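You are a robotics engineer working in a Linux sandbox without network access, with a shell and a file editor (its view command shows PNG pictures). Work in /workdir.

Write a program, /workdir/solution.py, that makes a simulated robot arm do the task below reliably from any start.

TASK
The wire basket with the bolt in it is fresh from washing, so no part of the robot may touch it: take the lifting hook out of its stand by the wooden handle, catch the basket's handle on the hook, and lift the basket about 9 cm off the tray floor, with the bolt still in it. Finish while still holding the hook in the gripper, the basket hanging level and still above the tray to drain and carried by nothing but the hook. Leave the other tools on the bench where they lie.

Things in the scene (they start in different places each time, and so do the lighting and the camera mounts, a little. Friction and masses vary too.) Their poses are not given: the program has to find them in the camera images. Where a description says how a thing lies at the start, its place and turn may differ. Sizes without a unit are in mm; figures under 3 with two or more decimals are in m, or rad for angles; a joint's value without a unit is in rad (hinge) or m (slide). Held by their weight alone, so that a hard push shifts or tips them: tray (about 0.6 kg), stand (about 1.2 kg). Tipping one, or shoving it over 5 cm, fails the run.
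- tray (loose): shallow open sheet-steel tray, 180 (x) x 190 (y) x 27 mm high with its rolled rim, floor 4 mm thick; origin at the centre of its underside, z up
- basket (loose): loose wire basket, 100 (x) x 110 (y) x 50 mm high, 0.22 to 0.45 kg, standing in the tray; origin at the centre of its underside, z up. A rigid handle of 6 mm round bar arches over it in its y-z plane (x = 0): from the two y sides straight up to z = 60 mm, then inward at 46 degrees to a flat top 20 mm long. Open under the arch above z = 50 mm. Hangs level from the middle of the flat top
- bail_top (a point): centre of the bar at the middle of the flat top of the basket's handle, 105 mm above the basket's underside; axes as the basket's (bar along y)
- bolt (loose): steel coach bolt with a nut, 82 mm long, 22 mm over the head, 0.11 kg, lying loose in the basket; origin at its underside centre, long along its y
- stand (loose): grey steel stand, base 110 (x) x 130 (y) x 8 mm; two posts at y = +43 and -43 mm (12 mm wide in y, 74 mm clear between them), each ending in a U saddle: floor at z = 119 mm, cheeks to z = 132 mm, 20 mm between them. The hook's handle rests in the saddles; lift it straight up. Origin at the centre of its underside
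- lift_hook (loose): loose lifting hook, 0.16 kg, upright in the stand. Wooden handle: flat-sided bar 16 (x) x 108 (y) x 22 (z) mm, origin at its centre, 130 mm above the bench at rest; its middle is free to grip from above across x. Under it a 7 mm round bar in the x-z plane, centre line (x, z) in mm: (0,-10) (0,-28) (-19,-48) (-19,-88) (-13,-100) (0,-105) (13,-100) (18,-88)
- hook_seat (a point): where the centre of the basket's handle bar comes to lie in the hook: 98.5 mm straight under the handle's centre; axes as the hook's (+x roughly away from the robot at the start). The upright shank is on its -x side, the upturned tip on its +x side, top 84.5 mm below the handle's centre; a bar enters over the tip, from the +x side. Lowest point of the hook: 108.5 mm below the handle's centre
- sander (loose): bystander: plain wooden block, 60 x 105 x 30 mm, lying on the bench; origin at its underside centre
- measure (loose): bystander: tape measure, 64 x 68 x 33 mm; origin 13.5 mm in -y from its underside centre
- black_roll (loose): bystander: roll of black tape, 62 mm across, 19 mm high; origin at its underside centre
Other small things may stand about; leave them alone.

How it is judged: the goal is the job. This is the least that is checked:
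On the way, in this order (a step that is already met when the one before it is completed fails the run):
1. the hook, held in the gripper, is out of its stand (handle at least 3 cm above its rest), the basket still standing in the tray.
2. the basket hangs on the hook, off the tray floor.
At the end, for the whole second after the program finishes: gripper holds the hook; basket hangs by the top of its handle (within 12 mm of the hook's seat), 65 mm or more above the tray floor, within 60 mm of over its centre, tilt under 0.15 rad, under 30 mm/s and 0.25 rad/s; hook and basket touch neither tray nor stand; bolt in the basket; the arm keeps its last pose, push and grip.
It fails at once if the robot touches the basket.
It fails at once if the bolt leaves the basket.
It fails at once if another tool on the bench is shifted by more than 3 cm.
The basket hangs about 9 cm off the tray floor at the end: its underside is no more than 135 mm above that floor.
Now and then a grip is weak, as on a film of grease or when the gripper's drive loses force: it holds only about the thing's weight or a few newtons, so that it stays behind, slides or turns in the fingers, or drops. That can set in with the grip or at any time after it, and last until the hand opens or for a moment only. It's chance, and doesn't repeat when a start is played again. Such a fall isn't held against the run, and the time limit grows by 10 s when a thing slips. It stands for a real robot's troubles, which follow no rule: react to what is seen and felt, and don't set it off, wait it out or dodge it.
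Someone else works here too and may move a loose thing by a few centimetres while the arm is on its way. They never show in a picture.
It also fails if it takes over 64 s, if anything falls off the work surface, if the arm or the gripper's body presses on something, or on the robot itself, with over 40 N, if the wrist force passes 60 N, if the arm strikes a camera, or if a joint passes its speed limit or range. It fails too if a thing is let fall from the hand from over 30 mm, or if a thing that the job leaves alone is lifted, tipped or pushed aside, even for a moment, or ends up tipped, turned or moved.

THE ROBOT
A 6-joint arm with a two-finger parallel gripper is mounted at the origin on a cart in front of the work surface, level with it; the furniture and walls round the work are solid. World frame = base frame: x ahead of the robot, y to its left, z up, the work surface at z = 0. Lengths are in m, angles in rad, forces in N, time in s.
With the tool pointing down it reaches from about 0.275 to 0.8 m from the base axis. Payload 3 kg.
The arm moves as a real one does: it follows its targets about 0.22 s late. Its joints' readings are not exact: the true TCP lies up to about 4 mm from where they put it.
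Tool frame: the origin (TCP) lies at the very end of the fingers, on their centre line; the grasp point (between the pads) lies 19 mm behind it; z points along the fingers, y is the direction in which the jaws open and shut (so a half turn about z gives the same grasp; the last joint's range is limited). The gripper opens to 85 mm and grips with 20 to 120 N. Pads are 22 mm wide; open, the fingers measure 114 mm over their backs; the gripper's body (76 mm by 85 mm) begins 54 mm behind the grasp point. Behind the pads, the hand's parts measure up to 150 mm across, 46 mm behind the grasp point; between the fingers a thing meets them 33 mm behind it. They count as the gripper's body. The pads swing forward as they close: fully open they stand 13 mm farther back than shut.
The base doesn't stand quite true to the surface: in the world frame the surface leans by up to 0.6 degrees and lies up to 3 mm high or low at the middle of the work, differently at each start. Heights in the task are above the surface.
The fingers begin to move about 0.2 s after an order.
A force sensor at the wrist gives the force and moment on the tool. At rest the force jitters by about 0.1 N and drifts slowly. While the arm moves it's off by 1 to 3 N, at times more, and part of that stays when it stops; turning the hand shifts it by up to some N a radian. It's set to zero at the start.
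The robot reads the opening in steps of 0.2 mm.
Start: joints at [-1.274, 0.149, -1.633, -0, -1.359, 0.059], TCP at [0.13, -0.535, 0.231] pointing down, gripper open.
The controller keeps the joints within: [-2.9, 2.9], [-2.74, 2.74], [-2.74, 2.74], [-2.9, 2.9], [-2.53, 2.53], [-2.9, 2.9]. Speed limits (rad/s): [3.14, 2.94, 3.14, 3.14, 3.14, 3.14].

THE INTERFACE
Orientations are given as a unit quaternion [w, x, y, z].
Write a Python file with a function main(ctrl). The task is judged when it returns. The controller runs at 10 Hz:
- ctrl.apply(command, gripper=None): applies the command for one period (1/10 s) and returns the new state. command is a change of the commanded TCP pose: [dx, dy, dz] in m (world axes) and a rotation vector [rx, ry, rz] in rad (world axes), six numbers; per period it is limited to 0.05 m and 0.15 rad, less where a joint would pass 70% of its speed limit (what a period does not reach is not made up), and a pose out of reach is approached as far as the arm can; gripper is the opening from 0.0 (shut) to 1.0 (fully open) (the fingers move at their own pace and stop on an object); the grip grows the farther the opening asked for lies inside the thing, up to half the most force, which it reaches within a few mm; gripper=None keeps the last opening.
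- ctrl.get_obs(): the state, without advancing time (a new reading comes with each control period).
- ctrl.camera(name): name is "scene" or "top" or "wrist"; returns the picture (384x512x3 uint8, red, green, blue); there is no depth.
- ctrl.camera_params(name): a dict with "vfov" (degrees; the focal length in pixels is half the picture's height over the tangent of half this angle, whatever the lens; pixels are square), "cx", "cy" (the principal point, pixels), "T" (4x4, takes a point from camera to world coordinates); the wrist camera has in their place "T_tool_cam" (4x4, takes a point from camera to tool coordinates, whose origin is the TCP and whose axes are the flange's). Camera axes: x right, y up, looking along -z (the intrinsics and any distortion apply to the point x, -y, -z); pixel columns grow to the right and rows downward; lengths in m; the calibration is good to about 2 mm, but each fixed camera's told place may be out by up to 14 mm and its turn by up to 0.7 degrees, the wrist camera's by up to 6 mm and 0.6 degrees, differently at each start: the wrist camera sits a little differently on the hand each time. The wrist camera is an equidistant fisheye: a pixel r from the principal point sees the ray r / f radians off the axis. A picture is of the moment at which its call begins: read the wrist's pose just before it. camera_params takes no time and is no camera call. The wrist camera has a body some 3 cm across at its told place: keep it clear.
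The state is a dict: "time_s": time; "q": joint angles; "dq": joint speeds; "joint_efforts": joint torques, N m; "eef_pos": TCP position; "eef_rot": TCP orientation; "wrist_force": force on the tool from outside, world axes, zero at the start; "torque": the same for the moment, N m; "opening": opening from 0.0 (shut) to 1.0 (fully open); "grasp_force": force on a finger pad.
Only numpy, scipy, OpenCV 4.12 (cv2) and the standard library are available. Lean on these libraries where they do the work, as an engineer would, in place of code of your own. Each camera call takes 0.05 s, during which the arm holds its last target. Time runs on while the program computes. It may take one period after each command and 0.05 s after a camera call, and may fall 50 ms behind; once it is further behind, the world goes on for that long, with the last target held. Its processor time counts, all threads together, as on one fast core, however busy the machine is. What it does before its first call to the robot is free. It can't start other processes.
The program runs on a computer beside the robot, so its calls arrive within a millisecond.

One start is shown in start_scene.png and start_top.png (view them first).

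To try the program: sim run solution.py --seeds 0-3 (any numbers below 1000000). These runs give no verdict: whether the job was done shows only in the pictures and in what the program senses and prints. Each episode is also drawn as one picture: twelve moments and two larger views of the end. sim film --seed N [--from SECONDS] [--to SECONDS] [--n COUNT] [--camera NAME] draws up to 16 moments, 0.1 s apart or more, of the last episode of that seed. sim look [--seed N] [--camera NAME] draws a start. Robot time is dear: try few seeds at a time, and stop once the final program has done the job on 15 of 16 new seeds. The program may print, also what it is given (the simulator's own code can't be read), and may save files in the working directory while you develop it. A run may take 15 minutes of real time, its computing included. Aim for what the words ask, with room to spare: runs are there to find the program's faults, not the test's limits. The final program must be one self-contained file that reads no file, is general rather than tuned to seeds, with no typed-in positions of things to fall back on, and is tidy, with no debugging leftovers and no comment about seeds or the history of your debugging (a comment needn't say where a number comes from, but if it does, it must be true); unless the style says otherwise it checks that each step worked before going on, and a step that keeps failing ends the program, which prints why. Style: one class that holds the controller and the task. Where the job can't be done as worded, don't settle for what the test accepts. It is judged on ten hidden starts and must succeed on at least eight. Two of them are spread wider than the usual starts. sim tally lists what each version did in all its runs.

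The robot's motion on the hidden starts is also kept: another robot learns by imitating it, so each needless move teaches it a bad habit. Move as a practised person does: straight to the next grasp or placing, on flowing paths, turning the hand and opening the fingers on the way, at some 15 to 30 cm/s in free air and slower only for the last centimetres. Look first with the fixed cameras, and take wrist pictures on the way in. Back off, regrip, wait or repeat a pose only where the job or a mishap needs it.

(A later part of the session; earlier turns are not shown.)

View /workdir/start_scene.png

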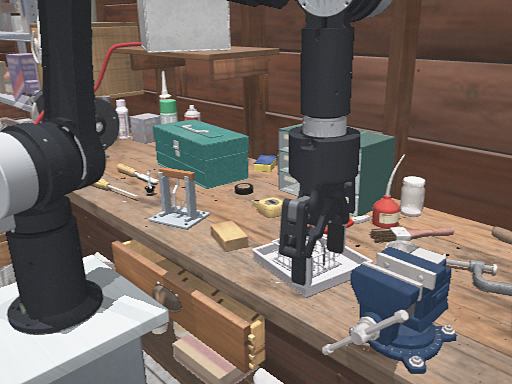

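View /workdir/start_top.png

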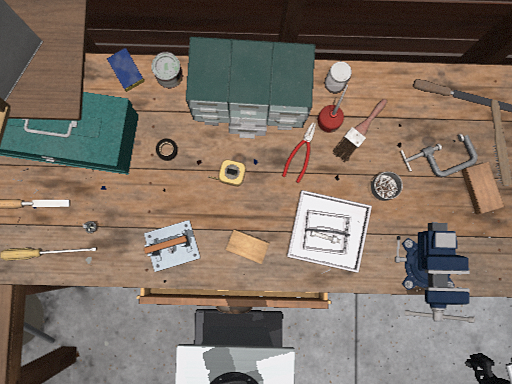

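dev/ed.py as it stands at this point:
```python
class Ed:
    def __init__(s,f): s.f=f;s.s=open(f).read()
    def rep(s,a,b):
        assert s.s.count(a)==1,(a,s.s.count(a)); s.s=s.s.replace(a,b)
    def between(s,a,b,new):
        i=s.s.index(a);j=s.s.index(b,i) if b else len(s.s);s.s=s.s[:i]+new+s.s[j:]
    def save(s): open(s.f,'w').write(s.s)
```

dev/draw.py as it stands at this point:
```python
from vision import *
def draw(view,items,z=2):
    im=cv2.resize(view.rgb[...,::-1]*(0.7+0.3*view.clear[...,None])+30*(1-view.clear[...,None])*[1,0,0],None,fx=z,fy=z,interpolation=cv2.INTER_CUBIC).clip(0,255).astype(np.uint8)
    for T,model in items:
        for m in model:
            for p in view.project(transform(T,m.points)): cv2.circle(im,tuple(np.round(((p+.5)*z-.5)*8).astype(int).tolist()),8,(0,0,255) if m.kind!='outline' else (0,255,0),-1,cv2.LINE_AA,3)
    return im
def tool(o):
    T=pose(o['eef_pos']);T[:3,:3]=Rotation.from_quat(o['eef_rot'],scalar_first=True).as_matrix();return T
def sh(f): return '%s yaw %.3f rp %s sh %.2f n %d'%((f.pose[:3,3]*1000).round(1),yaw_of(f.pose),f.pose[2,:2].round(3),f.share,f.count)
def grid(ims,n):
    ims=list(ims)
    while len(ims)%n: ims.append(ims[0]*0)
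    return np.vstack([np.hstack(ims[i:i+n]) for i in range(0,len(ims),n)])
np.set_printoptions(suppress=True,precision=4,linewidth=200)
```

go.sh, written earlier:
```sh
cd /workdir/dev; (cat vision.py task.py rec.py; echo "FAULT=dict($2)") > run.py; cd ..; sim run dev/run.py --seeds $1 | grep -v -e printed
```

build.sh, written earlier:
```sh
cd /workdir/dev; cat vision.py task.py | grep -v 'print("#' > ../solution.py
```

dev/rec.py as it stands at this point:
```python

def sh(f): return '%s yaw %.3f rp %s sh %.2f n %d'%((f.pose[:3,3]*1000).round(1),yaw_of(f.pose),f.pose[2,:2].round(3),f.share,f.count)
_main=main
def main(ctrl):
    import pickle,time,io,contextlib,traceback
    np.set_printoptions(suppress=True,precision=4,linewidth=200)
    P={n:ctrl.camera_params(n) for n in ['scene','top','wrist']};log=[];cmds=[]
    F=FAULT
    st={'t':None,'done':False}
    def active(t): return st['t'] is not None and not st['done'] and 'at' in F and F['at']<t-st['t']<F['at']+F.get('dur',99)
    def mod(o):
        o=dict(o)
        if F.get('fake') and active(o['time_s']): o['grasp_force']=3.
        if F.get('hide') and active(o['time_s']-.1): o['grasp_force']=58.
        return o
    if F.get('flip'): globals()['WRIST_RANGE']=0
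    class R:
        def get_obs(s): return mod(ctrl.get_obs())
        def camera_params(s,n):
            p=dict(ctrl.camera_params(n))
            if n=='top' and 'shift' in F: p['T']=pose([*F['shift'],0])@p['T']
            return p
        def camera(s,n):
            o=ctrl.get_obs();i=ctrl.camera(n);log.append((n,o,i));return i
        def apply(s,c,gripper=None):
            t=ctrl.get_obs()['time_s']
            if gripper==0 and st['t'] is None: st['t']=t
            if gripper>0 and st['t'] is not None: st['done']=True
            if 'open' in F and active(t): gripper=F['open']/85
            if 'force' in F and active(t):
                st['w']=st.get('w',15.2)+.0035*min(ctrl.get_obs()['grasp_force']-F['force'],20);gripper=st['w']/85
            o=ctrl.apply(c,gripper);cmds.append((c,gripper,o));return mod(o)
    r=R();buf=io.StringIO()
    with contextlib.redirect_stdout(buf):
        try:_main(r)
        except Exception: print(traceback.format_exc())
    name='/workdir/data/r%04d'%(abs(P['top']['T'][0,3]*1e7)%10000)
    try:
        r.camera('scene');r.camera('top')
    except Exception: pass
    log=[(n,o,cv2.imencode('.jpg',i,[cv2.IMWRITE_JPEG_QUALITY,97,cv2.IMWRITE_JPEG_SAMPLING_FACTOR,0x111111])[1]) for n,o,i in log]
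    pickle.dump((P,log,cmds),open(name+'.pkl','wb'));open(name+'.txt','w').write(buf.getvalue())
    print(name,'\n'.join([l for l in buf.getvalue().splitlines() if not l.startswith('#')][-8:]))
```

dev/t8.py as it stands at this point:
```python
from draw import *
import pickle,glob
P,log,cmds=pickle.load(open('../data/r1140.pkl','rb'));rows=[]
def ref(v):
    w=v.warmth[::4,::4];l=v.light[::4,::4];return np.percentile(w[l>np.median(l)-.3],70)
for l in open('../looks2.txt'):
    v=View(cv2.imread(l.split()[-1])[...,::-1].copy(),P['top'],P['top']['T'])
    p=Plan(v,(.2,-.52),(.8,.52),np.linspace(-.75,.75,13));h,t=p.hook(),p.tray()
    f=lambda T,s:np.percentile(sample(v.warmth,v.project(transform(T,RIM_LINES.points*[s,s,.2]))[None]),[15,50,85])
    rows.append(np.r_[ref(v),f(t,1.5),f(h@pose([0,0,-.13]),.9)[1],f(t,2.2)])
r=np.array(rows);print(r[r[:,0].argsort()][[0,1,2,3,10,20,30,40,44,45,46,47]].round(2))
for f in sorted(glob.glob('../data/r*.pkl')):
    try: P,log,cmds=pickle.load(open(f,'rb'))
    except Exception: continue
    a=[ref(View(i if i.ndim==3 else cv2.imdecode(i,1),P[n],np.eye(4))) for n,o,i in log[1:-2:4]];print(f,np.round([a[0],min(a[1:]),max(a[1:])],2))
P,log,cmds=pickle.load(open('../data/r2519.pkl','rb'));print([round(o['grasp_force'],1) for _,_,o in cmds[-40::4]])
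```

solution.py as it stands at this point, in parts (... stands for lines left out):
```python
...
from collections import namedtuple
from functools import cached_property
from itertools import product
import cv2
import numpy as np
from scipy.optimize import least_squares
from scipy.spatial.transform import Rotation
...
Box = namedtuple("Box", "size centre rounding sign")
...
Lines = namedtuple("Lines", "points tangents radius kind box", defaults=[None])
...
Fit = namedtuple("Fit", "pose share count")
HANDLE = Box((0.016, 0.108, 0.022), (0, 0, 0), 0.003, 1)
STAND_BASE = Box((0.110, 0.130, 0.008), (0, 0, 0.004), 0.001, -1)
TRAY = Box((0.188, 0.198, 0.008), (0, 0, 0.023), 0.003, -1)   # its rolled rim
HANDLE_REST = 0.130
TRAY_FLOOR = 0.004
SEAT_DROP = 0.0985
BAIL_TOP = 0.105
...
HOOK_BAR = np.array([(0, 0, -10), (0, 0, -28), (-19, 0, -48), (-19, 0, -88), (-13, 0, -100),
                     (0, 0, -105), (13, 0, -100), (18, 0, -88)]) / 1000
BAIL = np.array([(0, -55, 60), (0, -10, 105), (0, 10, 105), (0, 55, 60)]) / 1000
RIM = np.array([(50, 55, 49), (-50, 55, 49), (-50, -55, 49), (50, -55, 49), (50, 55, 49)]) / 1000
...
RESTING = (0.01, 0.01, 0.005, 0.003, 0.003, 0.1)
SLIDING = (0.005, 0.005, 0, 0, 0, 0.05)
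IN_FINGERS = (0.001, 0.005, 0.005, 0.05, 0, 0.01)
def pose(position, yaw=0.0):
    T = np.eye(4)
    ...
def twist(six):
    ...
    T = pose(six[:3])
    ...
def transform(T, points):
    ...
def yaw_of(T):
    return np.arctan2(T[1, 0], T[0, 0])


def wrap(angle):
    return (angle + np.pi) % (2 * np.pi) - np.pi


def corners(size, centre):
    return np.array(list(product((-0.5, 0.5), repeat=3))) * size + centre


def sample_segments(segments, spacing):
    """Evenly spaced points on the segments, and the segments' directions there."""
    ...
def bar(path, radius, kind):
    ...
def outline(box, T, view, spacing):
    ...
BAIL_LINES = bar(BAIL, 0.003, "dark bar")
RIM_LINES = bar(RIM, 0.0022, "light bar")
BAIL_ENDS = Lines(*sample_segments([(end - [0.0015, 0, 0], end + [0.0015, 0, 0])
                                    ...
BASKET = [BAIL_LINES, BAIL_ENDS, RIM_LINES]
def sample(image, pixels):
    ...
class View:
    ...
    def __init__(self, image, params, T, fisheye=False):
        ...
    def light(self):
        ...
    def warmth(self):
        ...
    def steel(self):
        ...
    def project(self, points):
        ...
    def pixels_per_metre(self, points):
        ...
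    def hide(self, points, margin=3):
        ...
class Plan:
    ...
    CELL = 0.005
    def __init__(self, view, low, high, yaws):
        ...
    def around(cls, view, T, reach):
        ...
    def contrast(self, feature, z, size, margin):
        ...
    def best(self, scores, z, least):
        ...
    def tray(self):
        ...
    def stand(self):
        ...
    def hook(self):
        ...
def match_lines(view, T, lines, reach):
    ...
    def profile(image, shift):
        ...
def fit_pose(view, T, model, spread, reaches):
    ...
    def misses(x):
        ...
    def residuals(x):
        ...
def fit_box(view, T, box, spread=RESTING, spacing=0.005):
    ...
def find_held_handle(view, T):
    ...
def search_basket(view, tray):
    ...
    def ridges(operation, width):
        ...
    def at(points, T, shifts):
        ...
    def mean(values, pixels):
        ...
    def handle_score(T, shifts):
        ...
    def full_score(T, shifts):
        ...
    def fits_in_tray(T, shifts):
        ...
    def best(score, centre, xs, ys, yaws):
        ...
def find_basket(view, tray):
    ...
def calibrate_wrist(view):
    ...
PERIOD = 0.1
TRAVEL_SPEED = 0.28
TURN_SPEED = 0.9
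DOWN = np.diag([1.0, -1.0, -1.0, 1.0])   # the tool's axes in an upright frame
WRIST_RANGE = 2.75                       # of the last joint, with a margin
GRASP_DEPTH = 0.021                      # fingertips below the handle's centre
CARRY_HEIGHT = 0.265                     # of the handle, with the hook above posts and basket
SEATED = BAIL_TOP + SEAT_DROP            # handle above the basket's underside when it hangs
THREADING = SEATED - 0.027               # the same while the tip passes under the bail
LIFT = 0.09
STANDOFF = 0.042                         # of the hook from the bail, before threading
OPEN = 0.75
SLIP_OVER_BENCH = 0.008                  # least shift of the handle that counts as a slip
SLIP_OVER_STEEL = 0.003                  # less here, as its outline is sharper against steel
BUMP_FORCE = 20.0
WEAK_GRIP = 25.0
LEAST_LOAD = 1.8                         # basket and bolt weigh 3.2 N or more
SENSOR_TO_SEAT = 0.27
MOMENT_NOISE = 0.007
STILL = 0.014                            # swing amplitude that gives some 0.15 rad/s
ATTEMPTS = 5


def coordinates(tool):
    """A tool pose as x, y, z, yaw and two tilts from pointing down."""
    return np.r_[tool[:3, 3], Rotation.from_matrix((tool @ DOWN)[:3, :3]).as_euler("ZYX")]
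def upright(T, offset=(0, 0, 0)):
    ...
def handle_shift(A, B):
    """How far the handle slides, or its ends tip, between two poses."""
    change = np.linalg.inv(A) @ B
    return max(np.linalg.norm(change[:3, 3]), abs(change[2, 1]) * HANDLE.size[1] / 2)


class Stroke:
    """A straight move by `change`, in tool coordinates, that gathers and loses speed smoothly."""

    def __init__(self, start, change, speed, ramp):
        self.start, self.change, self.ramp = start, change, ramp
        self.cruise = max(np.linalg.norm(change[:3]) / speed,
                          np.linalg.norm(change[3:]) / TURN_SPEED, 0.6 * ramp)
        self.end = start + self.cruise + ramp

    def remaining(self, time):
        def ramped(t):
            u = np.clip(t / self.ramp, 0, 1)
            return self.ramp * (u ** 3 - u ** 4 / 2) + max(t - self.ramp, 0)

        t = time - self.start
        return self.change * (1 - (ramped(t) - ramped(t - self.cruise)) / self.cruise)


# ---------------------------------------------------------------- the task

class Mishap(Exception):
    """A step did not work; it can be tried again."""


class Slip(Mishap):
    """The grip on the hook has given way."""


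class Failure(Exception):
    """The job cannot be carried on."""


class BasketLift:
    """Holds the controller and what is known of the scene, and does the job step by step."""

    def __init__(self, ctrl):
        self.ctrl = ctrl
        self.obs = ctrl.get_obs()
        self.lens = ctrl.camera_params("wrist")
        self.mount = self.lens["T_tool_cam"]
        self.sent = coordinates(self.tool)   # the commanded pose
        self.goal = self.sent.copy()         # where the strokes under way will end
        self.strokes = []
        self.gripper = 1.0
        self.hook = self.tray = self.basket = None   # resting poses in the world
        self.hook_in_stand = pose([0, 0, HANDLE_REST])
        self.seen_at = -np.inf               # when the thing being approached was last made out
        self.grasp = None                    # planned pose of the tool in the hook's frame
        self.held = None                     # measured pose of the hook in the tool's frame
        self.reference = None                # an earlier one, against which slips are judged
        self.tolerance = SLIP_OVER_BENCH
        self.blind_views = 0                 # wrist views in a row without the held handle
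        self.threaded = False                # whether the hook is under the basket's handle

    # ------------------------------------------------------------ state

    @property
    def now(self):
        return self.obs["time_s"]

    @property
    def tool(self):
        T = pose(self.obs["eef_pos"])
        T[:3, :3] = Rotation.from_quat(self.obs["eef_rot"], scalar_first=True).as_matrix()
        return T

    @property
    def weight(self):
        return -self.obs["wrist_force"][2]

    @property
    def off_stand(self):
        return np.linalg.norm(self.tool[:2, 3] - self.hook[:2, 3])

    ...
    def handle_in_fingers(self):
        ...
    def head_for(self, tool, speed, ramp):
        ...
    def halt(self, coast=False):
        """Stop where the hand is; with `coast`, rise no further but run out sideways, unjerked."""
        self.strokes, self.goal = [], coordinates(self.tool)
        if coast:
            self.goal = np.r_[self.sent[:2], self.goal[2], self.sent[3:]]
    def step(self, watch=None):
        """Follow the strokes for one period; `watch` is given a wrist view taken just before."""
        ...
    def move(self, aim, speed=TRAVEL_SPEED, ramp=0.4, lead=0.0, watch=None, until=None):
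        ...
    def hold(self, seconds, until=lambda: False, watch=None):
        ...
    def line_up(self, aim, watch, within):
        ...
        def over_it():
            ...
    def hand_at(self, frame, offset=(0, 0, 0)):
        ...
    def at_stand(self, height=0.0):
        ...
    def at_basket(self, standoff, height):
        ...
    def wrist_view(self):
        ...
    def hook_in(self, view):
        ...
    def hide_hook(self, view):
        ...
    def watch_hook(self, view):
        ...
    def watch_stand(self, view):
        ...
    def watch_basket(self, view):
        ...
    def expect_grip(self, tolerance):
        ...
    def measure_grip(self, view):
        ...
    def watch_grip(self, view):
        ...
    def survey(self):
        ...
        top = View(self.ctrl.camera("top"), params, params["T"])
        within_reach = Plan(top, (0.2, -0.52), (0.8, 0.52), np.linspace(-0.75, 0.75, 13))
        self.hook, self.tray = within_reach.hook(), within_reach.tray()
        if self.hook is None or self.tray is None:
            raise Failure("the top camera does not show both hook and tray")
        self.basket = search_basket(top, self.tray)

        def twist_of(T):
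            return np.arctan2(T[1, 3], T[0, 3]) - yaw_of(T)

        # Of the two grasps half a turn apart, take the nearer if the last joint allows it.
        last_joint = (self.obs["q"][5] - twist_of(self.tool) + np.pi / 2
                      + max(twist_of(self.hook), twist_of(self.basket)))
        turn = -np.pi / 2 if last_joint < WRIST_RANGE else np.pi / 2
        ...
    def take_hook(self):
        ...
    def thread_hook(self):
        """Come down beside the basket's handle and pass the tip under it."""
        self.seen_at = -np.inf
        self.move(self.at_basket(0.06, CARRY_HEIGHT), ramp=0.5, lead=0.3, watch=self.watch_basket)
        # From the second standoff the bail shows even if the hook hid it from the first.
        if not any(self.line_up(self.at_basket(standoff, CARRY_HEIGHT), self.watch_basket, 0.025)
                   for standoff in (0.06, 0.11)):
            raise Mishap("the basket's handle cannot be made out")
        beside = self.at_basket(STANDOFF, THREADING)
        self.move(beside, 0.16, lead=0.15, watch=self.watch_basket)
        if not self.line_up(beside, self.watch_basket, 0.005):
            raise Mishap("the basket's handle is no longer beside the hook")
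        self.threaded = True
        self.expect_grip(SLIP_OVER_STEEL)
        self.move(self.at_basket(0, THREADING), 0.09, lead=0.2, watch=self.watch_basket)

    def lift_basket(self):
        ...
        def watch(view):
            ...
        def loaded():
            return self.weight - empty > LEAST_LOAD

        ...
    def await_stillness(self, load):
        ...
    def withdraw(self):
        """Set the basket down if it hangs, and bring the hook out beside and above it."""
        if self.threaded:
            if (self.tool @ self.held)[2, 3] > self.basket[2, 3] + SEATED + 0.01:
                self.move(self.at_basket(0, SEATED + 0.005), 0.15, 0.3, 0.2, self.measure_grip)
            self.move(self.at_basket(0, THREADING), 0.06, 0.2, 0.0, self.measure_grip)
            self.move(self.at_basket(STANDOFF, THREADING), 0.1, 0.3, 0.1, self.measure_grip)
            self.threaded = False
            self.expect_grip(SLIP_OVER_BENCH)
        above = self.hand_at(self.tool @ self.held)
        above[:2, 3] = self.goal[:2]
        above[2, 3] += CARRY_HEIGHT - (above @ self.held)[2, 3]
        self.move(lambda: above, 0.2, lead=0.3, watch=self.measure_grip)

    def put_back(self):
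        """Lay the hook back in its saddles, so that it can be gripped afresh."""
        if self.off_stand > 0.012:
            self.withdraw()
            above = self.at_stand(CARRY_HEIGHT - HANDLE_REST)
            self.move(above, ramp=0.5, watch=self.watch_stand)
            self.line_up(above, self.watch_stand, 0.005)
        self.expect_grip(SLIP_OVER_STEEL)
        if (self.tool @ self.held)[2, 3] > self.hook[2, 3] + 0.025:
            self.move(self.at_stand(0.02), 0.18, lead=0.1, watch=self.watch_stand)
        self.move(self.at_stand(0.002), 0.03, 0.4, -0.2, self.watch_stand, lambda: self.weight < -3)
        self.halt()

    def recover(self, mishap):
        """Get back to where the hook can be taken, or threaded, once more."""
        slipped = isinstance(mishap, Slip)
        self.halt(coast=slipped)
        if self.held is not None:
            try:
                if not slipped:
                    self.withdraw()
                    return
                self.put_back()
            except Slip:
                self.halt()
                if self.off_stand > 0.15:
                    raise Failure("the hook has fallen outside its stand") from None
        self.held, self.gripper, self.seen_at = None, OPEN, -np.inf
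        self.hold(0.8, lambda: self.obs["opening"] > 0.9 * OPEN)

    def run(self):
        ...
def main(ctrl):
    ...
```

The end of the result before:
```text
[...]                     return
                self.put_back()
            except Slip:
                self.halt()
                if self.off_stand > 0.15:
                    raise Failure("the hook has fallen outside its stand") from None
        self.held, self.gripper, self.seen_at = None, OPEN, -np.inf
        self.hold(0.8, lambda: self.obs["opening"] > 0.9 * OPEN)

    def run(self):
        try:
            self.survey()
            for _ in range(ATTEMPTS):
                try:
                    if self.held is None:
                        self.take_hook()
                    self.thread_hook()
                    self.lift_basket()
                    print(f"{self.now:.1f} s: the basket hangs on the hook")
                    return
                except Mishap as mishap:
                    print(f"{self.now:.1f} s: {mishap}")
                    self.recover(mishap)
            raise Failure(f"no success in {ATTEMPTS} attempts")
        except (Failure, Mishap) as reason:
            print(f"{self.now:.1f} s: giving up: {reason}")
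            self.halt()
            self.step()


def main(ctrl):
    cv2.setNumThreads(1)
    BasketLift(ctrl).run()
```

```bash
cd /workdir/dev; python3 - <<'E'
from ed import Ed
e=Ed('task.py')
e.rep("self.sent[3:]]\n    def step","self.sent[3:]]\n\n    def step")
e.rep("self.held, self.gripper, self.seen_at = None, OPEN, -np.inf","self.held, self.threaded, self.gripper, self.seen_at = None, False, OPEN, -np.inf")
e.rep("(0.06, 0.11)","(0.06, 0.1)")
e.rep('''    @property
    def off_stand''','''    @property
    def handle_height(self):
        return (self.tool @ self.held)[2, 3]

    @property
    def off_stand''')
e.rep("if (self.tool @ self.held)[2, 3] > self.basket","if self.handle_height > self.basket")
e.rep("if (self.tool @ self.held)[2, 3] > self.hook","if self.handle_height > self.hook")
e.rep('''            return self.weight - empty > LEAST_LOAD
''','''            if self.handle_height > self.basket[2, 3] + SEATED - 0.007:
                return self.weight - empty > LEAST_LOAD
            if min(weights[-2:]) - empty > LEAST_LOAD:
                raise Mishap("the hook has caught below the top of the basket's handle")
            return False
''')
e.rep('''        def twist_of(T):
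''','''        def wrist_turn(T):
''')
e.s=e.s.replace("twist_of(","wrist_turn(")
e.rep("OPEN = 0.75\n","OPEN = 0.75                              # gripper opening on the way to the handle\n")
e.rep("BUMP_FORCE = 20.0\n","BUMP_FORCE = 20.0                        # rise in wrist force that stops a move\n")
e.rep("WEAK_GRIP = 25.0\n","WEAK_GRIP = 25.0                         # pad force; a sound grip has about 60 N\n")
e.rep("SENSOR_TO_SEAT = 0.27\n","SENSOR_TO_SEAT = 0.27                    # rough lever of the basket's pull on the wrist sensor\n")
e.rep("MOMENT_NOISE = 0.007\n","MOMENT_NOISE = 0.007                     # N m, per axis at rest\n")
e.save()
e=Ed('vision.py')
e.between("def wrap(","def corners","")
e.save()
E
sh build.sh; cd ..; awk 'length>100' solution.py; grep -n 'sh(\|print' solution.py; python3 -m pyflakes solution.py 2>&1 | head; sed -n 1,50p solution.py; sim run solution.py --seeds 100-107 | grep -v printed | tee o1.txt
cat > dev/ends.py <<'E'
import sys,cv2,numpy as np
ims=[]
for l in open(sys.argv[1]):
    if 'drawn' in l:
        a=cv2.imread(l.split()[-1]);i=np.hstack([cv2.resize(a[770:990,190:400],(382,400),interpolation=cv2.INTER_CUBIC),cv2.resize(a[450:650,960:1140],(360,400),interpolation=cv2.INTER_CUBIC)]);i=(255*(i/255)**.7).astype(np.uint8)
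        cv2.putText(i,l.split()[1],(5,25),0,.8,(0,0,255),2);ims.append(i)
while len(ims)%2: ims.append(ims[0]*0)
cv2.imwrite('m.png',np.vstack([np.hstack(ims[i:i+2]) for i in range(0,len(ims),2)]))
E
python3 dev/ends.py o1.txt
```

View /workdir/m.png

```text
800:                    print(f"{self.now:.1f} s: the basket hangs on the hook")
803:                    print(f"{self.now:.1f} s: {mishap}")
807:            print(f"{self.now:.1f} s: giving up: {reason}")
"""Take the lifting hook from its stand and lift the wire basket out of its tray with it.

The top camera finds stand and tray roughly. On the way in, models of the things are fitted to
wrist pictures, and the motion, a sum of overlapping smooth strokes, is corrected as it goes.
Lengths are in m, angles in rad, poses are 4x4 matrices.
"""
from collections import namedtuple
from functools import cached_property
from itertools import product

import cv2
import numpy as np
from scipy.optimize import least_squares
from scipy.spatial.transform import Rotation

# A box with rounded edges; by `sign` it is warmer (+1), colder (-1) or darker (0) than its ground.
Box = namedtuple("Box", "size centre rounding sign")
# Sample points along lines of a model: `kind` is "outline", "dark bar" or "light bar".
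Lines = namedtuple("Lines", "points tangents radius kind box", defaults=[None])
# A fitted pose, the share of the model's visible points found there, and their number.
Fit = namedtuple("Fit", "pose share count")

HANDLE = Box((0.016, 0.108, 0.022), (0, 0, 0), 0.003, 1)
STAND_BASE = Box((0.110, 0.130, 0.008), (0, 0, 0.004), 0.001, -1)
TRAY = Box((0.188, 0.198, 0.008), (0, 0, 0.023), 0.003, -1)   # its rolled rim
HANDLE_REST = 0.130
TRAY_FLOOR = 0.004
SEAT_DROP = 0.0985
BAIL_TOP = 0.105
# Centre lines of the hook's bar, the basket's handle (the bail) and the basket's top wire.
HOOK_BAR = np.array([(0, 0, -10), (0, 0, -28), (-19, 0, -48), (-19, 0, -88), (-13, 0, -100),
                     (0, 0, -105), (13, 0, -100), (18, 0, -88)]) / 1000
BAIL = np.array([(0, -55, 60), (0, -10, 105), (0, 10, 105), (0, 55, 60)]) / 1000
RIM = np.array([(50, 55, 49), (-50, 55, 49), (-50, -55, 49), (50, -55, 49), (50, 55, 49)]) / 1000

# Expected errors (shift and rotation vector) of a first guess at the pose of a thing that rests
# on the bench, slides on the tray's floor or sits in the fingers.
RESTING = (0.01, 0.01, 0.005, 0.003, 0.003, 0.1)
SLIDING = (0.005, 0.005, 0, 0, 0, 0.05)
IN_FINGERS = (0.001, 0.005, 0.005, 0.05, 0, 0.01)


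# ---------------------------------------------------------------- geometry

def pose(position, yaw=0.0):
    T = np.eye(4)
    T[:2, :2] = [[np.cos(yaw), -np.sin(yaw)], [np.sin(yaw), np.cos(yaw)]]
    T[:3, 3] = position
    return T

seed 100: ran (39.49 s, 0.19 s of it while the program computed)
  peaks (forces smoothed over 0.04 s; joint_speed as a share of its limit): {'wrist_N': 11.84, 'joint_speed': 0.38}
    9.1 s: the hook has shifted in the fingers
    21.5 s: the hook has shifted in the fingers
    38.2 s: the basket hangs on the hook
seed 101: ran (15.12 s, 0.17 s of it while the program computed)
  peaks (forces smoothed over 0.04 s; joint_speed as a share of its limit): {'wrist_N': 10.35, 'joint_speed': 0.28}
    13.8 s: the basket hangs on the hook
seed 102: ran (43.88 s, 0.18 s of it while the program computed)
  peaks (forces smoothed over 0.04 s; joint_speed as a share of its limit): {'wrist_N': 12.96, 'joint_speed': 0.22}
    6.8 s: the hook has shifted in the fingers
    16.6 s: the hook has shifted in the fingers
    26.3 s: the hook has shifted in the fingers
    42.6 s: the basket hangs on the hook
seed 103: ran (18.67 s, 0.17 s of it while the program computed)
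  peaks (forces smoothed over 0.04 s; joint_speed as a share of its limit): {'wrist_N': 9.97, 'joint_speed': 0.25}
    17.4 s: the basket hangs on the hook
seed 104: ran (14.08 s, 0.18 s of it while the program computed)
  peaks (forces smoothed over 0.04 s; joint_speed as a share of its limit): {'wrist_N': 13.82, 'joint_speed': 0.25}
    12.8 s: the basket hangs on the hook
seed 105: ran (14.68 s, 0.18 s of it while the program computed)
  peaks (forces smoothed over 0.04 s; joint_speed as a share of its limit): {'wrist_N': 12.44, 'joint_speed': 0.25}
    13.4 s: the basket hangs on the hook
seed 106: ran (15.67 s, 0.17 s of it while the program computed)
  peaks (forces smoothed over 0.04 s; joint_speed as a share of its limit): {'wrist_N': 9.52, 'joint_speed': 0.31}
    14.4 s: the basket hangs on the hook
seed 107: ran (13.92 s, 0.17 s of it while the program computed)
  peaks (forces smoothed over 0.04 s; joint_speed as a share of its limit): {'wrist_N': 12.47, 'joint_speed': 0.33}
    12.6 s: the basket hangs on the hook
seed 100 drawn, picture: /workdir/pics/film_38_100.png
seed 101 drawn, picture: /workdir/pics/film_38_101.png
seed 102 drawn, picture: /workdir/pics/film_38_102.png
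seed 103 drawn, picture: /workdir/pics/film_38_103.png
seed 104 drawn, picture: /workdir/pics/film_38_104.png
seed 105 drawn, picture: /workdir/pics/film_38_105.png
seed 106 drawn, picture: /workdir/pics/film_38_106.png
seed 107 drawn, picture: /workdir/pics/film_38_107.png
8 run
```

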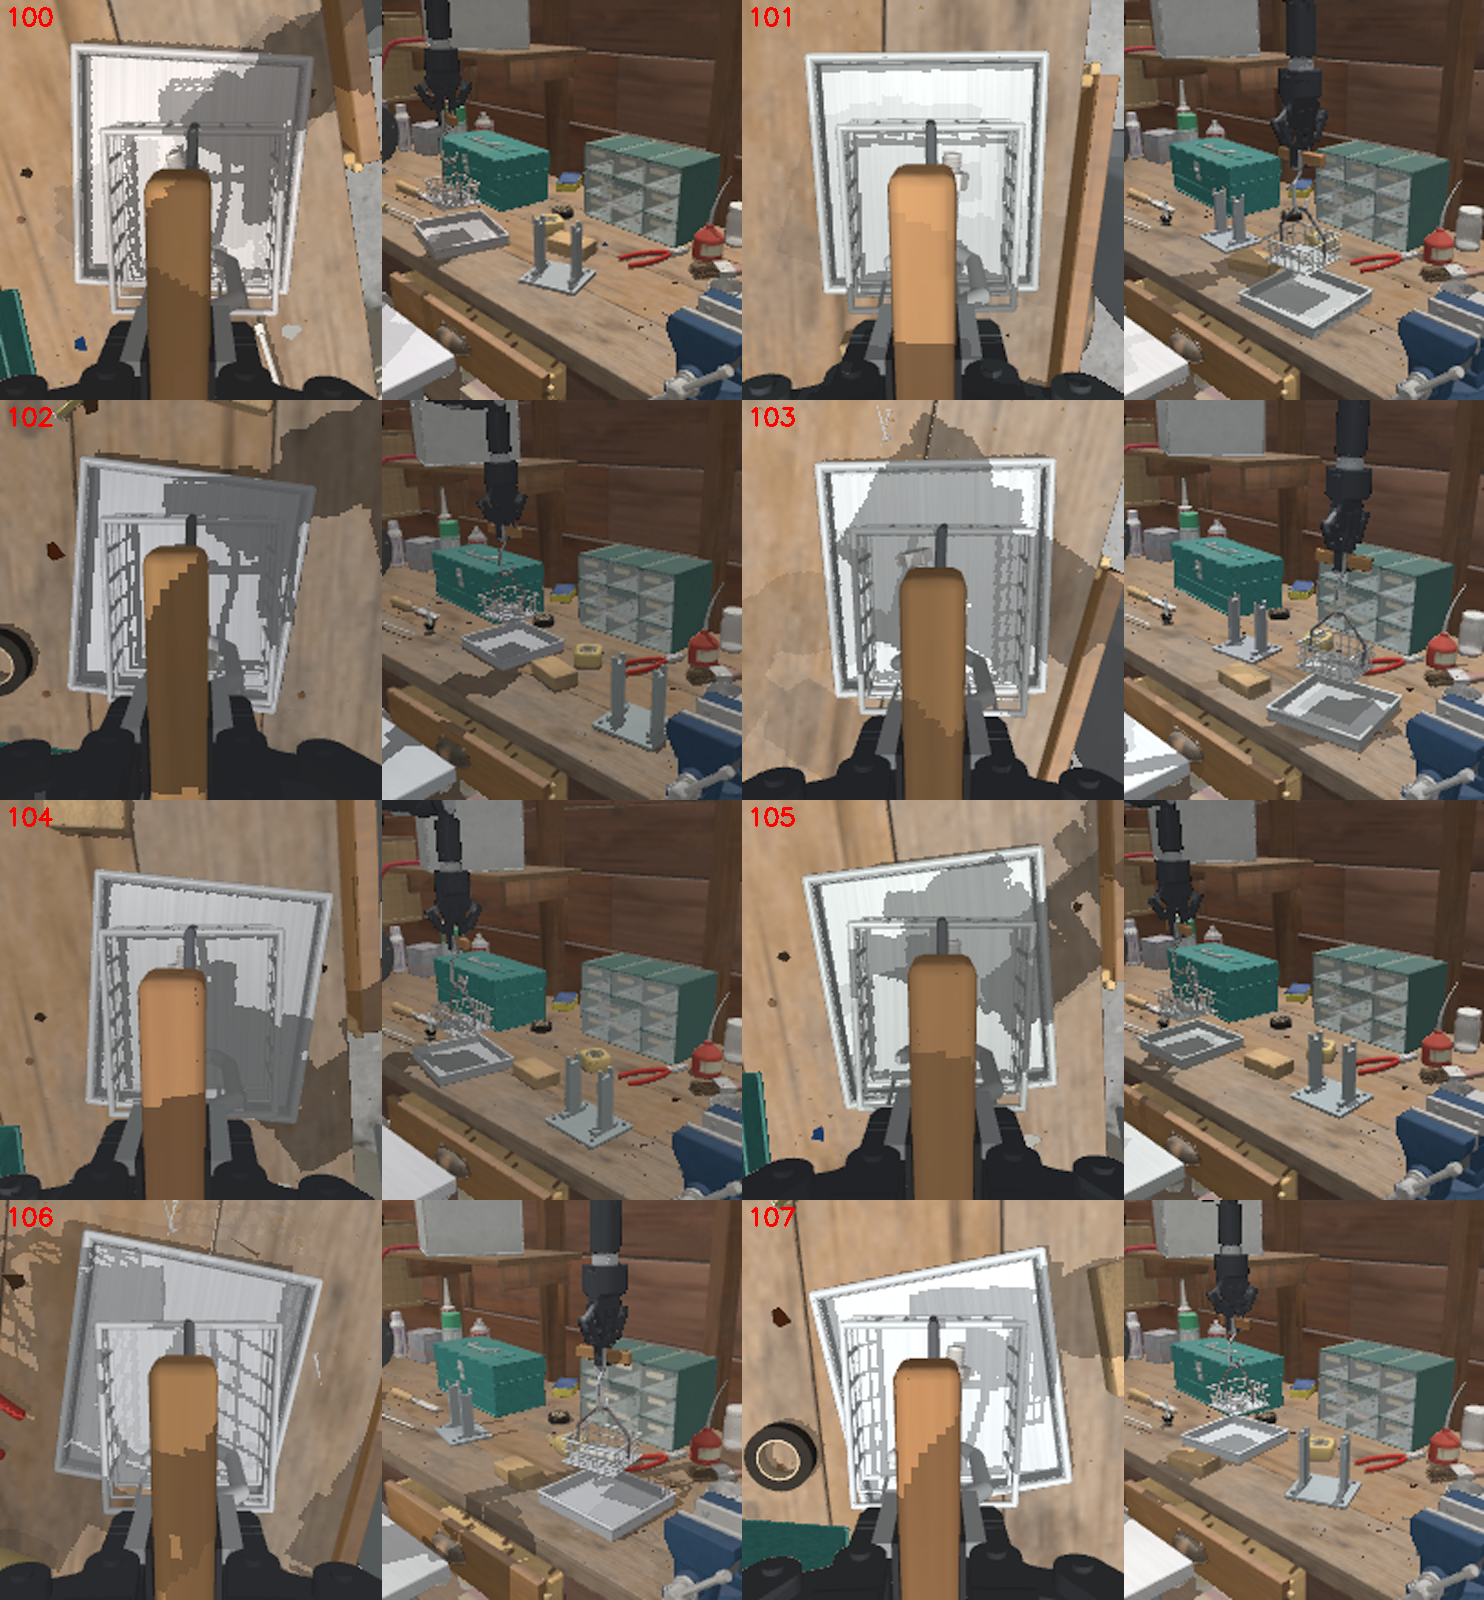

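```bash
cd /workdir/dev; python3 - <<'E'
from ed import Ed
e=Ed('rec.py')
e.rep("    if F.get('flip')","""    def stop(s,m): raise Failure('stop')
    if F.get('stop'): BasketLift.recover=stop
    if F.get('flip')""")
e.save()
E
sh go.sh 100 stop=1;  sh go.sh 102-103 stop=1; for f in $(ls -t ../data/*.txt|head -3); do echo $f; grep -e '#held' $f | head -2; tail -14 $f | cut -c1-120; grep -e loaded $f; done
```

```text
seed 100: ran (9.43 s, 0.18 s of it while the program computed)
  peaks (forces smoothed over 0.04 s; joint_speed as a share of its limit): {'wrist_N': 10.82, 'joint_speed': 0.38}
    /workdir/data/r9504 7.9 s: the hook has shifted in the fingers
    7.9 s: giving up: stop
seed 100 drawn, picture: /workdir/pics/film_39_100.png
1 run
seed 102: ran (8.27 s, 0.17 s of it while the program computed)
  peaks (forces smoothed over 0.04 s; joint_speed as a share of its limit): {'wrist_N': 10.39, 'joint_speed': 0.22}
    /workdir/data/r5512 6.8 s: the hook has shifted in the fingers
    6.8 s: giving up: stop
seed 103: ran (14.77 s, 0.17 s of it while the program computed)
  peaks (forces smoothed over 0.04 s; joint_speed as a share of its limit): {'wrist_N': 10.94, 'joint_speed': 0.25}
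    /workdir/data/r1608 13.4 s: the basket hangs on the hook
seed 102 drawn, picture: /workdir/pics/film_41_102.png
seed 103 drawn, picture: /workdir/pics/film_41_103.png
2 run
../data/r1608.txt
#held 5.2667 [ 0.1  0.2 -1.3] yaw -0.002 rp [ 0.    -0.015] sh 0.98 n 54 [-1.34  0.07 10.86] 59.7
#held 5.4167 [ 0.1  0.2 -1.6] yaw -0.001 rp [ 0.    -0.022] sh 0.98 n 54 [-1.28 -0.08 10.78] 59.7
#held 11.7167 [ 0.2  0.3 -1.7] yaw -0.003 rp [ 0.    -0.011] sh 0.96 n 54 [-0.02  0.05 -5.65] 58.4
#held 11.8667 [ 0.2  0.4 -2.3] yaw -0.004 rp [ 0.    -0.016] sh 0.96 n 53 [ 0.17 -0.21 -6.17] 58.4
#held 12.0167 [ 0.2  0.4 -1.9] yaw -0.002 rp [ 0.    -0.014] sh 0.96 n 53 [-0.05 -0.04 -5.67] 58.4
#held 12.1667 [ 0.3  0.5 -2.6] yaw -0.004 rp [ 0.    -0.025] sh 0.96 n 53 [ 0.47  0.55 -5.75] 58.4
#held 12.3167 [ 0.2  0.4 -2.1] yaw -0.003 rp [ 0.    -0.016] sh 0.93 n 53 [ 0.12 -0.08 -5.08] 58.4
#held 12.4667 [ 0.2  0.4 -1.8] yaw -0.003 rp [ 0.    -0.013] sh 0.96 n 55 [ 0.97  0.96 -4.51] 58.4
#held 12.6167 [ 0.2  0.4 -2.2] yaw -0.002 rp [ 0.    -0.014] sh 0.96 n 53 [ 0.25  0.2  -5.2 ] 58.4
#held 12.7667 [ 0.2  0.4 -2.3] yaw -0.002 rp [ 0.    -0.019] sh 0.98 n 54 [ 0.21  0.11 -5.45] 58.4
#held 12.9167 [ 0.2  0.4 -1.8] yaw -0.003 rp [ 0.    -0.011] sh 0.96 n 53 [-0.26 -0.23 -5.07] 58.4
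#held 13.0667 [ 0.2  0.4 -2.5] yaw -0.002 rp [ 0.    -0.024] sh 0.98 n 54 [ 0.12  0.16 -5.29] 58.4
#held 13.2167 [ 0.2  0.4 -2. ] yaw -0.002 rp [ 0.    -0.018] sh 0.98 n 54 [-0.09  0.14 -5.13] 58.4
#held 13.3667 [ 0.2  0.4 -2.3] yaw -0.002 rp [ 0.    -0.025] sh 0.96 n 53 [ 0.25  0.15 -4.7 ] 58.4
#swing 0.0011811003994250215 load 3.4 n 5
13.4 s: the basket hangs on the hook
#loaded 10.9667 -0.0004930238232880857
../data/r5512.txt
#held 4.0667 [-0.2 -0.1  2.2] yaw 0.006 rp [0.    0.003] sh 1.00 n 43 [-0.78  1.07 10.56] 59.8
#held 4.2167 [-0.2 -0.1  2.2] yaw 0.006 rp [0.    0.004] sh 1.00 n 43 [-0.71  1.03 10.47] 59.8
#held 5.1167 [-0.1 -0.1  1.8] yaw 0.005 rp [0.    0.006] sh 1.00 n 44 [-1.03  0.93 -1.56] 58.6
#held 5.2667 [-0.1  0.   1.6] yaw 0.005 rp [0.    0.009] sh 1.00 n 44 [ 0.64  0.35 -1.92] 58.6
#held 5.4167 [-0.1  0.   1.7] yaw 0.005 rp [0.    0.006] sh 1.00 n 44 [ 0.84  1.25 -0.11] 58.6
#held 5.5667 [-0.1 -0.   1.9] yaw 0.004 rp [0.    0.005] sh 1.00 n 43 [-0.57 -0.17 -2.24] 58.6
#held 5.7167 [-0.1 -0.   2. ] yaw 0.004 rp [0.   0.01] sh 1.00 n 43 [ 0.06  0.37 -0.66] 58.7
#held 5.8667 [-0.   0.   1.9] yaw 0.002 rp [0.    0.007] sh 1.00 n 43 [-0.9   0.53 -1.18] 58.6
#held 6.0167 [-0.   0.   1.9] yaw 0.003 rp [-0.    -0.003] sh 1.00 n 43 [-0.35  0.24 -1.3 ] 58.6
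#held 6.1667 [-0.1  0.2  1.4] yaw 0.004 rp [-0.    -0.005] sh 1.00 n 43 [-1.96 -1.24 -0.37] 58.6
#held 6.3167 [-0.1  0.1  1.5] yaw 0.004 rp [-0.    -0.012] sh 0.98 n 42 [-1.27 -0.41 -2.71] 58.6
#held 6.4667 [-0.   0.   2.1] yaw 0.003 rp [-0.    -0.002] sh 0.95 n 41 [-0.71 -1.82 -3.12] 58.6
#held 6.6167 [-0.2 -0.1  2.2] yaw 0.006 rp [-0.    -0.017] sh 1.00 n 44 [ 1.04  0.39 -1.  ] 58.6
#held 6.7667 [-1.3 -1.3 13. ] yaw 0.004 rp [0.    0.001] sh 0.85 n 35 [-0.29  1.35 -0.09] 58.6
6.8 s: the hook has shifted in the fingers
6.8 s: giving up: stop
../data/r9504.txt
#held 4.9333 [-0.2 -0.5  4.9] yaw -0.004 rp [-0.     0.007] sh 0.94 n 51 [-0.61  1.05 11.06] 59.7
#held 5.0833 [-0.2 -0.5  4.9] yaw -0.004 rp [-0.     0.009] sh 0.94 n 51 [-0.59  0.98 10.98] 59.7
#held 6.4333 [-0.2 -0.3  4.1] yaw -0.004 rp [-0.     0.003] sh 0.94 n 50 [-0.28 -1.31 -1.98] 58.6
#held 6.5833 [-0.3 -0.3  4.2] yaw -0.004 rp [-0.     0.001] sh 0.94 n 50 [ 0.9  -2.85 -0.29] 58.7
#held 6.7333 [-0.1 -0.3  4.2] yaw -0.006 rp [-0.     0.001] sh 0.96 n 51 [ 1.05  0.04 -1.41] 58.7
#held 6.8833 [-0.2 -0.2  3.1] yaw -0.005 rp [ 0.    -0.002] sh 0.96 n 50 [ 0.22  0.37 -0.66] 58.7
#held 7.0333 [-0.2  2.6  4. ] yaw -0.005 rp [-0.     0.016] sh 0.82 n 41 [-0.74 -0.65 -0.93] 58.7
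#held 7.1833 [-0.2 -0.3  4. ] yaw -0.006 rp [-0.  0.] sh 0.96 n 51 [-0.24 -0.77 -0.29] 58.7
#held 7.3333 [-0.2 -0.3  3.9] yaw -0.006 rp [ 0.    -0.005] sh 0.96 n 51 [ 0.46 -0.72 -1.77] 58.7
#held 7.4833 [-0.6  1.1  8.1] yaw 0.007 rp [0.    0.124] sh 0.90 n 43 [ 0.03  1.94 -1.02] 58.7
#held 7.6333 [ 0.4 -1.8 -4.1] yaw -0.012 rp [ 0.001 -0.115] sh 0.94 n 51 [-0.53 -1.11 -1.21] 58.7
#held 7.7833 [-0.2  0.   1.2] yaw 0.004 rp [0.    0.029] sh 0.90 n 43 [-0.17 -0.27 -1.45] 58.7
#   w 22 21.2 30 0.46 #   basket 7.7833 [426.7 248.3   1.4] yaw -0.282 rp [-0.    -0.001] sh 0.00 n 0 [ 0.4321  0.244  -
#held 7.9333 [-0.2  0.   1.6] yaw 0.005 rp [0.    0.038] sh 0.92 n 44 [-0.21 -0.09 -0.74] 58.7
7.9 s: the hook has shifted in the fingers
7.9 s: giving up: stop
```

```bash
cd /workdir/dev; grep '#hook' ../data/r9504.txt; cat > t9.py <<'E'
import sys,pickle,glob,io,contextlib
from draw import draw,tool,grid
exec(open('vision.py').read()+open('task.py').read())
cv2.setNumThreads(1)
class Fake:
    def __init__(s,P,o): s.P=P;s.o=o
    def get_obs(s): return s.o
    def camera_params(s,n): return s.P[n]
    def camera(s,n): return s.i[n]
ims=[]
for f in sorted(glob.glob('../data/r*.pkl')):
    try: P,log,cmds=pickle.load(open(f,'rb'))
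    except Exception: continue
    log=[(n,o,i if i.ndim==3 else cv2.imdecode(i,1)) for n,o,i in log]
    c=Fake(P,log[0][1]);c.i={n:i for n,o,i in log[:2]};b=BasketLift(c)
    with contextlib.redirect_stdout(io.StringIO()): b.survey()
    b.held=np.linalg.inv(b.grasp);ref=None;r=[]
    for n,o,i in log[2:-2]:
        if o['grasp_force']<50:
            if ref is None: continue
            break
        c.o=b.obs=o;c.i={n:i};v=b.wrist_view();T=b.hook_in(v)
        fit=find_held_handle(v,T);d=np.linalg.inv(T)@fit.pose
        if ref is None: ref=d
        r.append((handle_shift(ref,d)*1000,fit.share))
        if r[-1][0]>2.5 or (len(r)==1 and '9504' in f):
            w=cv2.resize((v.warmth*400+50).clip(0,255).astype(np.uint8),None,fx=3,fy=3)[...,None].repeat(3,2)
            ims.append((r[-1][0] if len(r)>1 else 99,np.hstack([draw(v,[(fit.pose,[outline(HANDLE,fit.pose,v,.002)])],3)[330:830,630:880],w[330:830,630:880]])))
    r=np.array(r);print(f[8:],(ref[:3,3]*1000).round(1),np.sort(r[:,0])[-3:].round(1),np.sort(r[:,1])[:3].round(2))
ims.sort(key=lambda a:-a[0]);cv2.imwrite('../m.png',grid([i for _,i in ims[:6]],3))
E
python3 t9.py
```

View /workdir/m.png

```text
#hook 2.6833 [468.1 -75.6 127.4] yaw 0.198 rp [0. 0.] sh 0.48 n 12 0.63
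#hook 2.8333 [463.8 -74.4 123.6] yaw 0.332 rp [0.001 0.   ] sh 0.70 n 39 0.89
#hook 2.9833 [462.3 -76.9 125.7] yaw 0.325 rp [0.002 0.   ] sh 0.82 n 46 0.92
#hook 3.1333 [461.6 -78.  126.4] yaw 0.327 rp [0.002 0.   ] sh 0.98 n 55 0.92
#hook 3.2833 [461.3 -78.1 126.5] yaw 0.326 rp [0.001 0.   ] sh 0.96 n 54 0.93
#hook 3.4333 [461.4 -77.9 126.1] yaw 0.324 rp [0.001 0.   ] sh 0.96 n 54 0.93
#hook 3.5833 [461.5 -77.3 125. ] yaw 0.326 rp [0.001 0.   ] sh 0.98 n 55 0.93
#hook 3.7333 [460.9 -77.4 124.1] yaw 0.327 rp [0. 0.] sh 0.98 n 55 0.94
#hook 3.8833 [461.1 -78.  124.5] yaw 0.327 rp [0. 0.] sh 1.00 n 56 0.94
#hook 4.0333 [461.3 -78.2 125.1] yaw 0.328 rp [0.    0.001] sh 1.00 n 56 0.95
#hook 4.1833 [461.3 -78.1 125. ] yaw 0.328 rp [-0.  0.] sh 0.98 n 55 0.93
r0681.pkl [ 0.1  0.3 -1.8] [1.9 1.9 3.4] [0.7  0.85 0.85]
r1140.pkl [ 0.   0.5 -0.4] [1.2 1.2 1.2] [0.91 0.91 0.91]
r1262.pkl [ 0.   0.3 -0.7] [1.7 1.9 2. ] [0.9  0.92 0.92]
r1608.pkl [ 0.2  0.6 -2.7] [1.5 1.7 1.8] [0.82 0.85 0.89]
r2519.pkl [-0.1 -0.3  0.5] [1.3 1.5 1.7] [0.83 0.84 0.86]
r3064.pkl [ 0.2  0.4 -1.7] [2.  2.  3.2] [0.81 0.96 0.96]
r3796.pkl [ 0.1 -0.8 -0.3] [0.4 0.5 0.5] [0.83 0.86 0.86]
r4338.pkl [-0.3 -0.7  1.8] [0.6 0.7 0.9] [1. 1. 1.]
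r4347.pkl [ 0.2  0.9 -3.3] [1.8 1.8 2.1] [0.94 0.96 0.96]
r4405.pkl [-0.4 -0.5  1.7] [1.3 1.3 1.5] [0.85 0.94 0.94]
r4524.pkl [ 0.2 -0.3 -0.6] [1.5 1.5 1.5] [0.88 0.9  0.9 ]
r4602.pkl [ 0.3 -0.  -0.7] [2.2 2.3 2.6] [0.78 0.85 0.88]
r5512.pkl [-0.1  0.5  0.9] [ 0.6  1.1 11. ] [0.85 0.93 0.98]
r5744.pkl [0.4 0.  0.1] [2. 2. 2.] [0.84 0.91 0.91]
r7304.pkl [0.  2.  2.3] [1.5 3.7 5.8] [0.63 0.66 0.84]
r7328.pkl [-0.1  5.6  0.1] [1.6 1.6 2.1] [1. 1. 1.]
r7391.pkl [ 0.4 -0.5 -1.2] [1.9 2.9 7.8] [0.81 0.84 0.86]
r8507.pkl [  0.5   7.4 -12.9] [0.  0.7] [0.96 0.96]
r9367.pkl [ 0.1  0.4 -1.3] [1.7 1.7 1.9] [0.92 0.92 0.92]
r9504.pkl [-0.3 -0.6  3.8] [1.5 2.8 3.2] [0.8  0.83 0.91]
```

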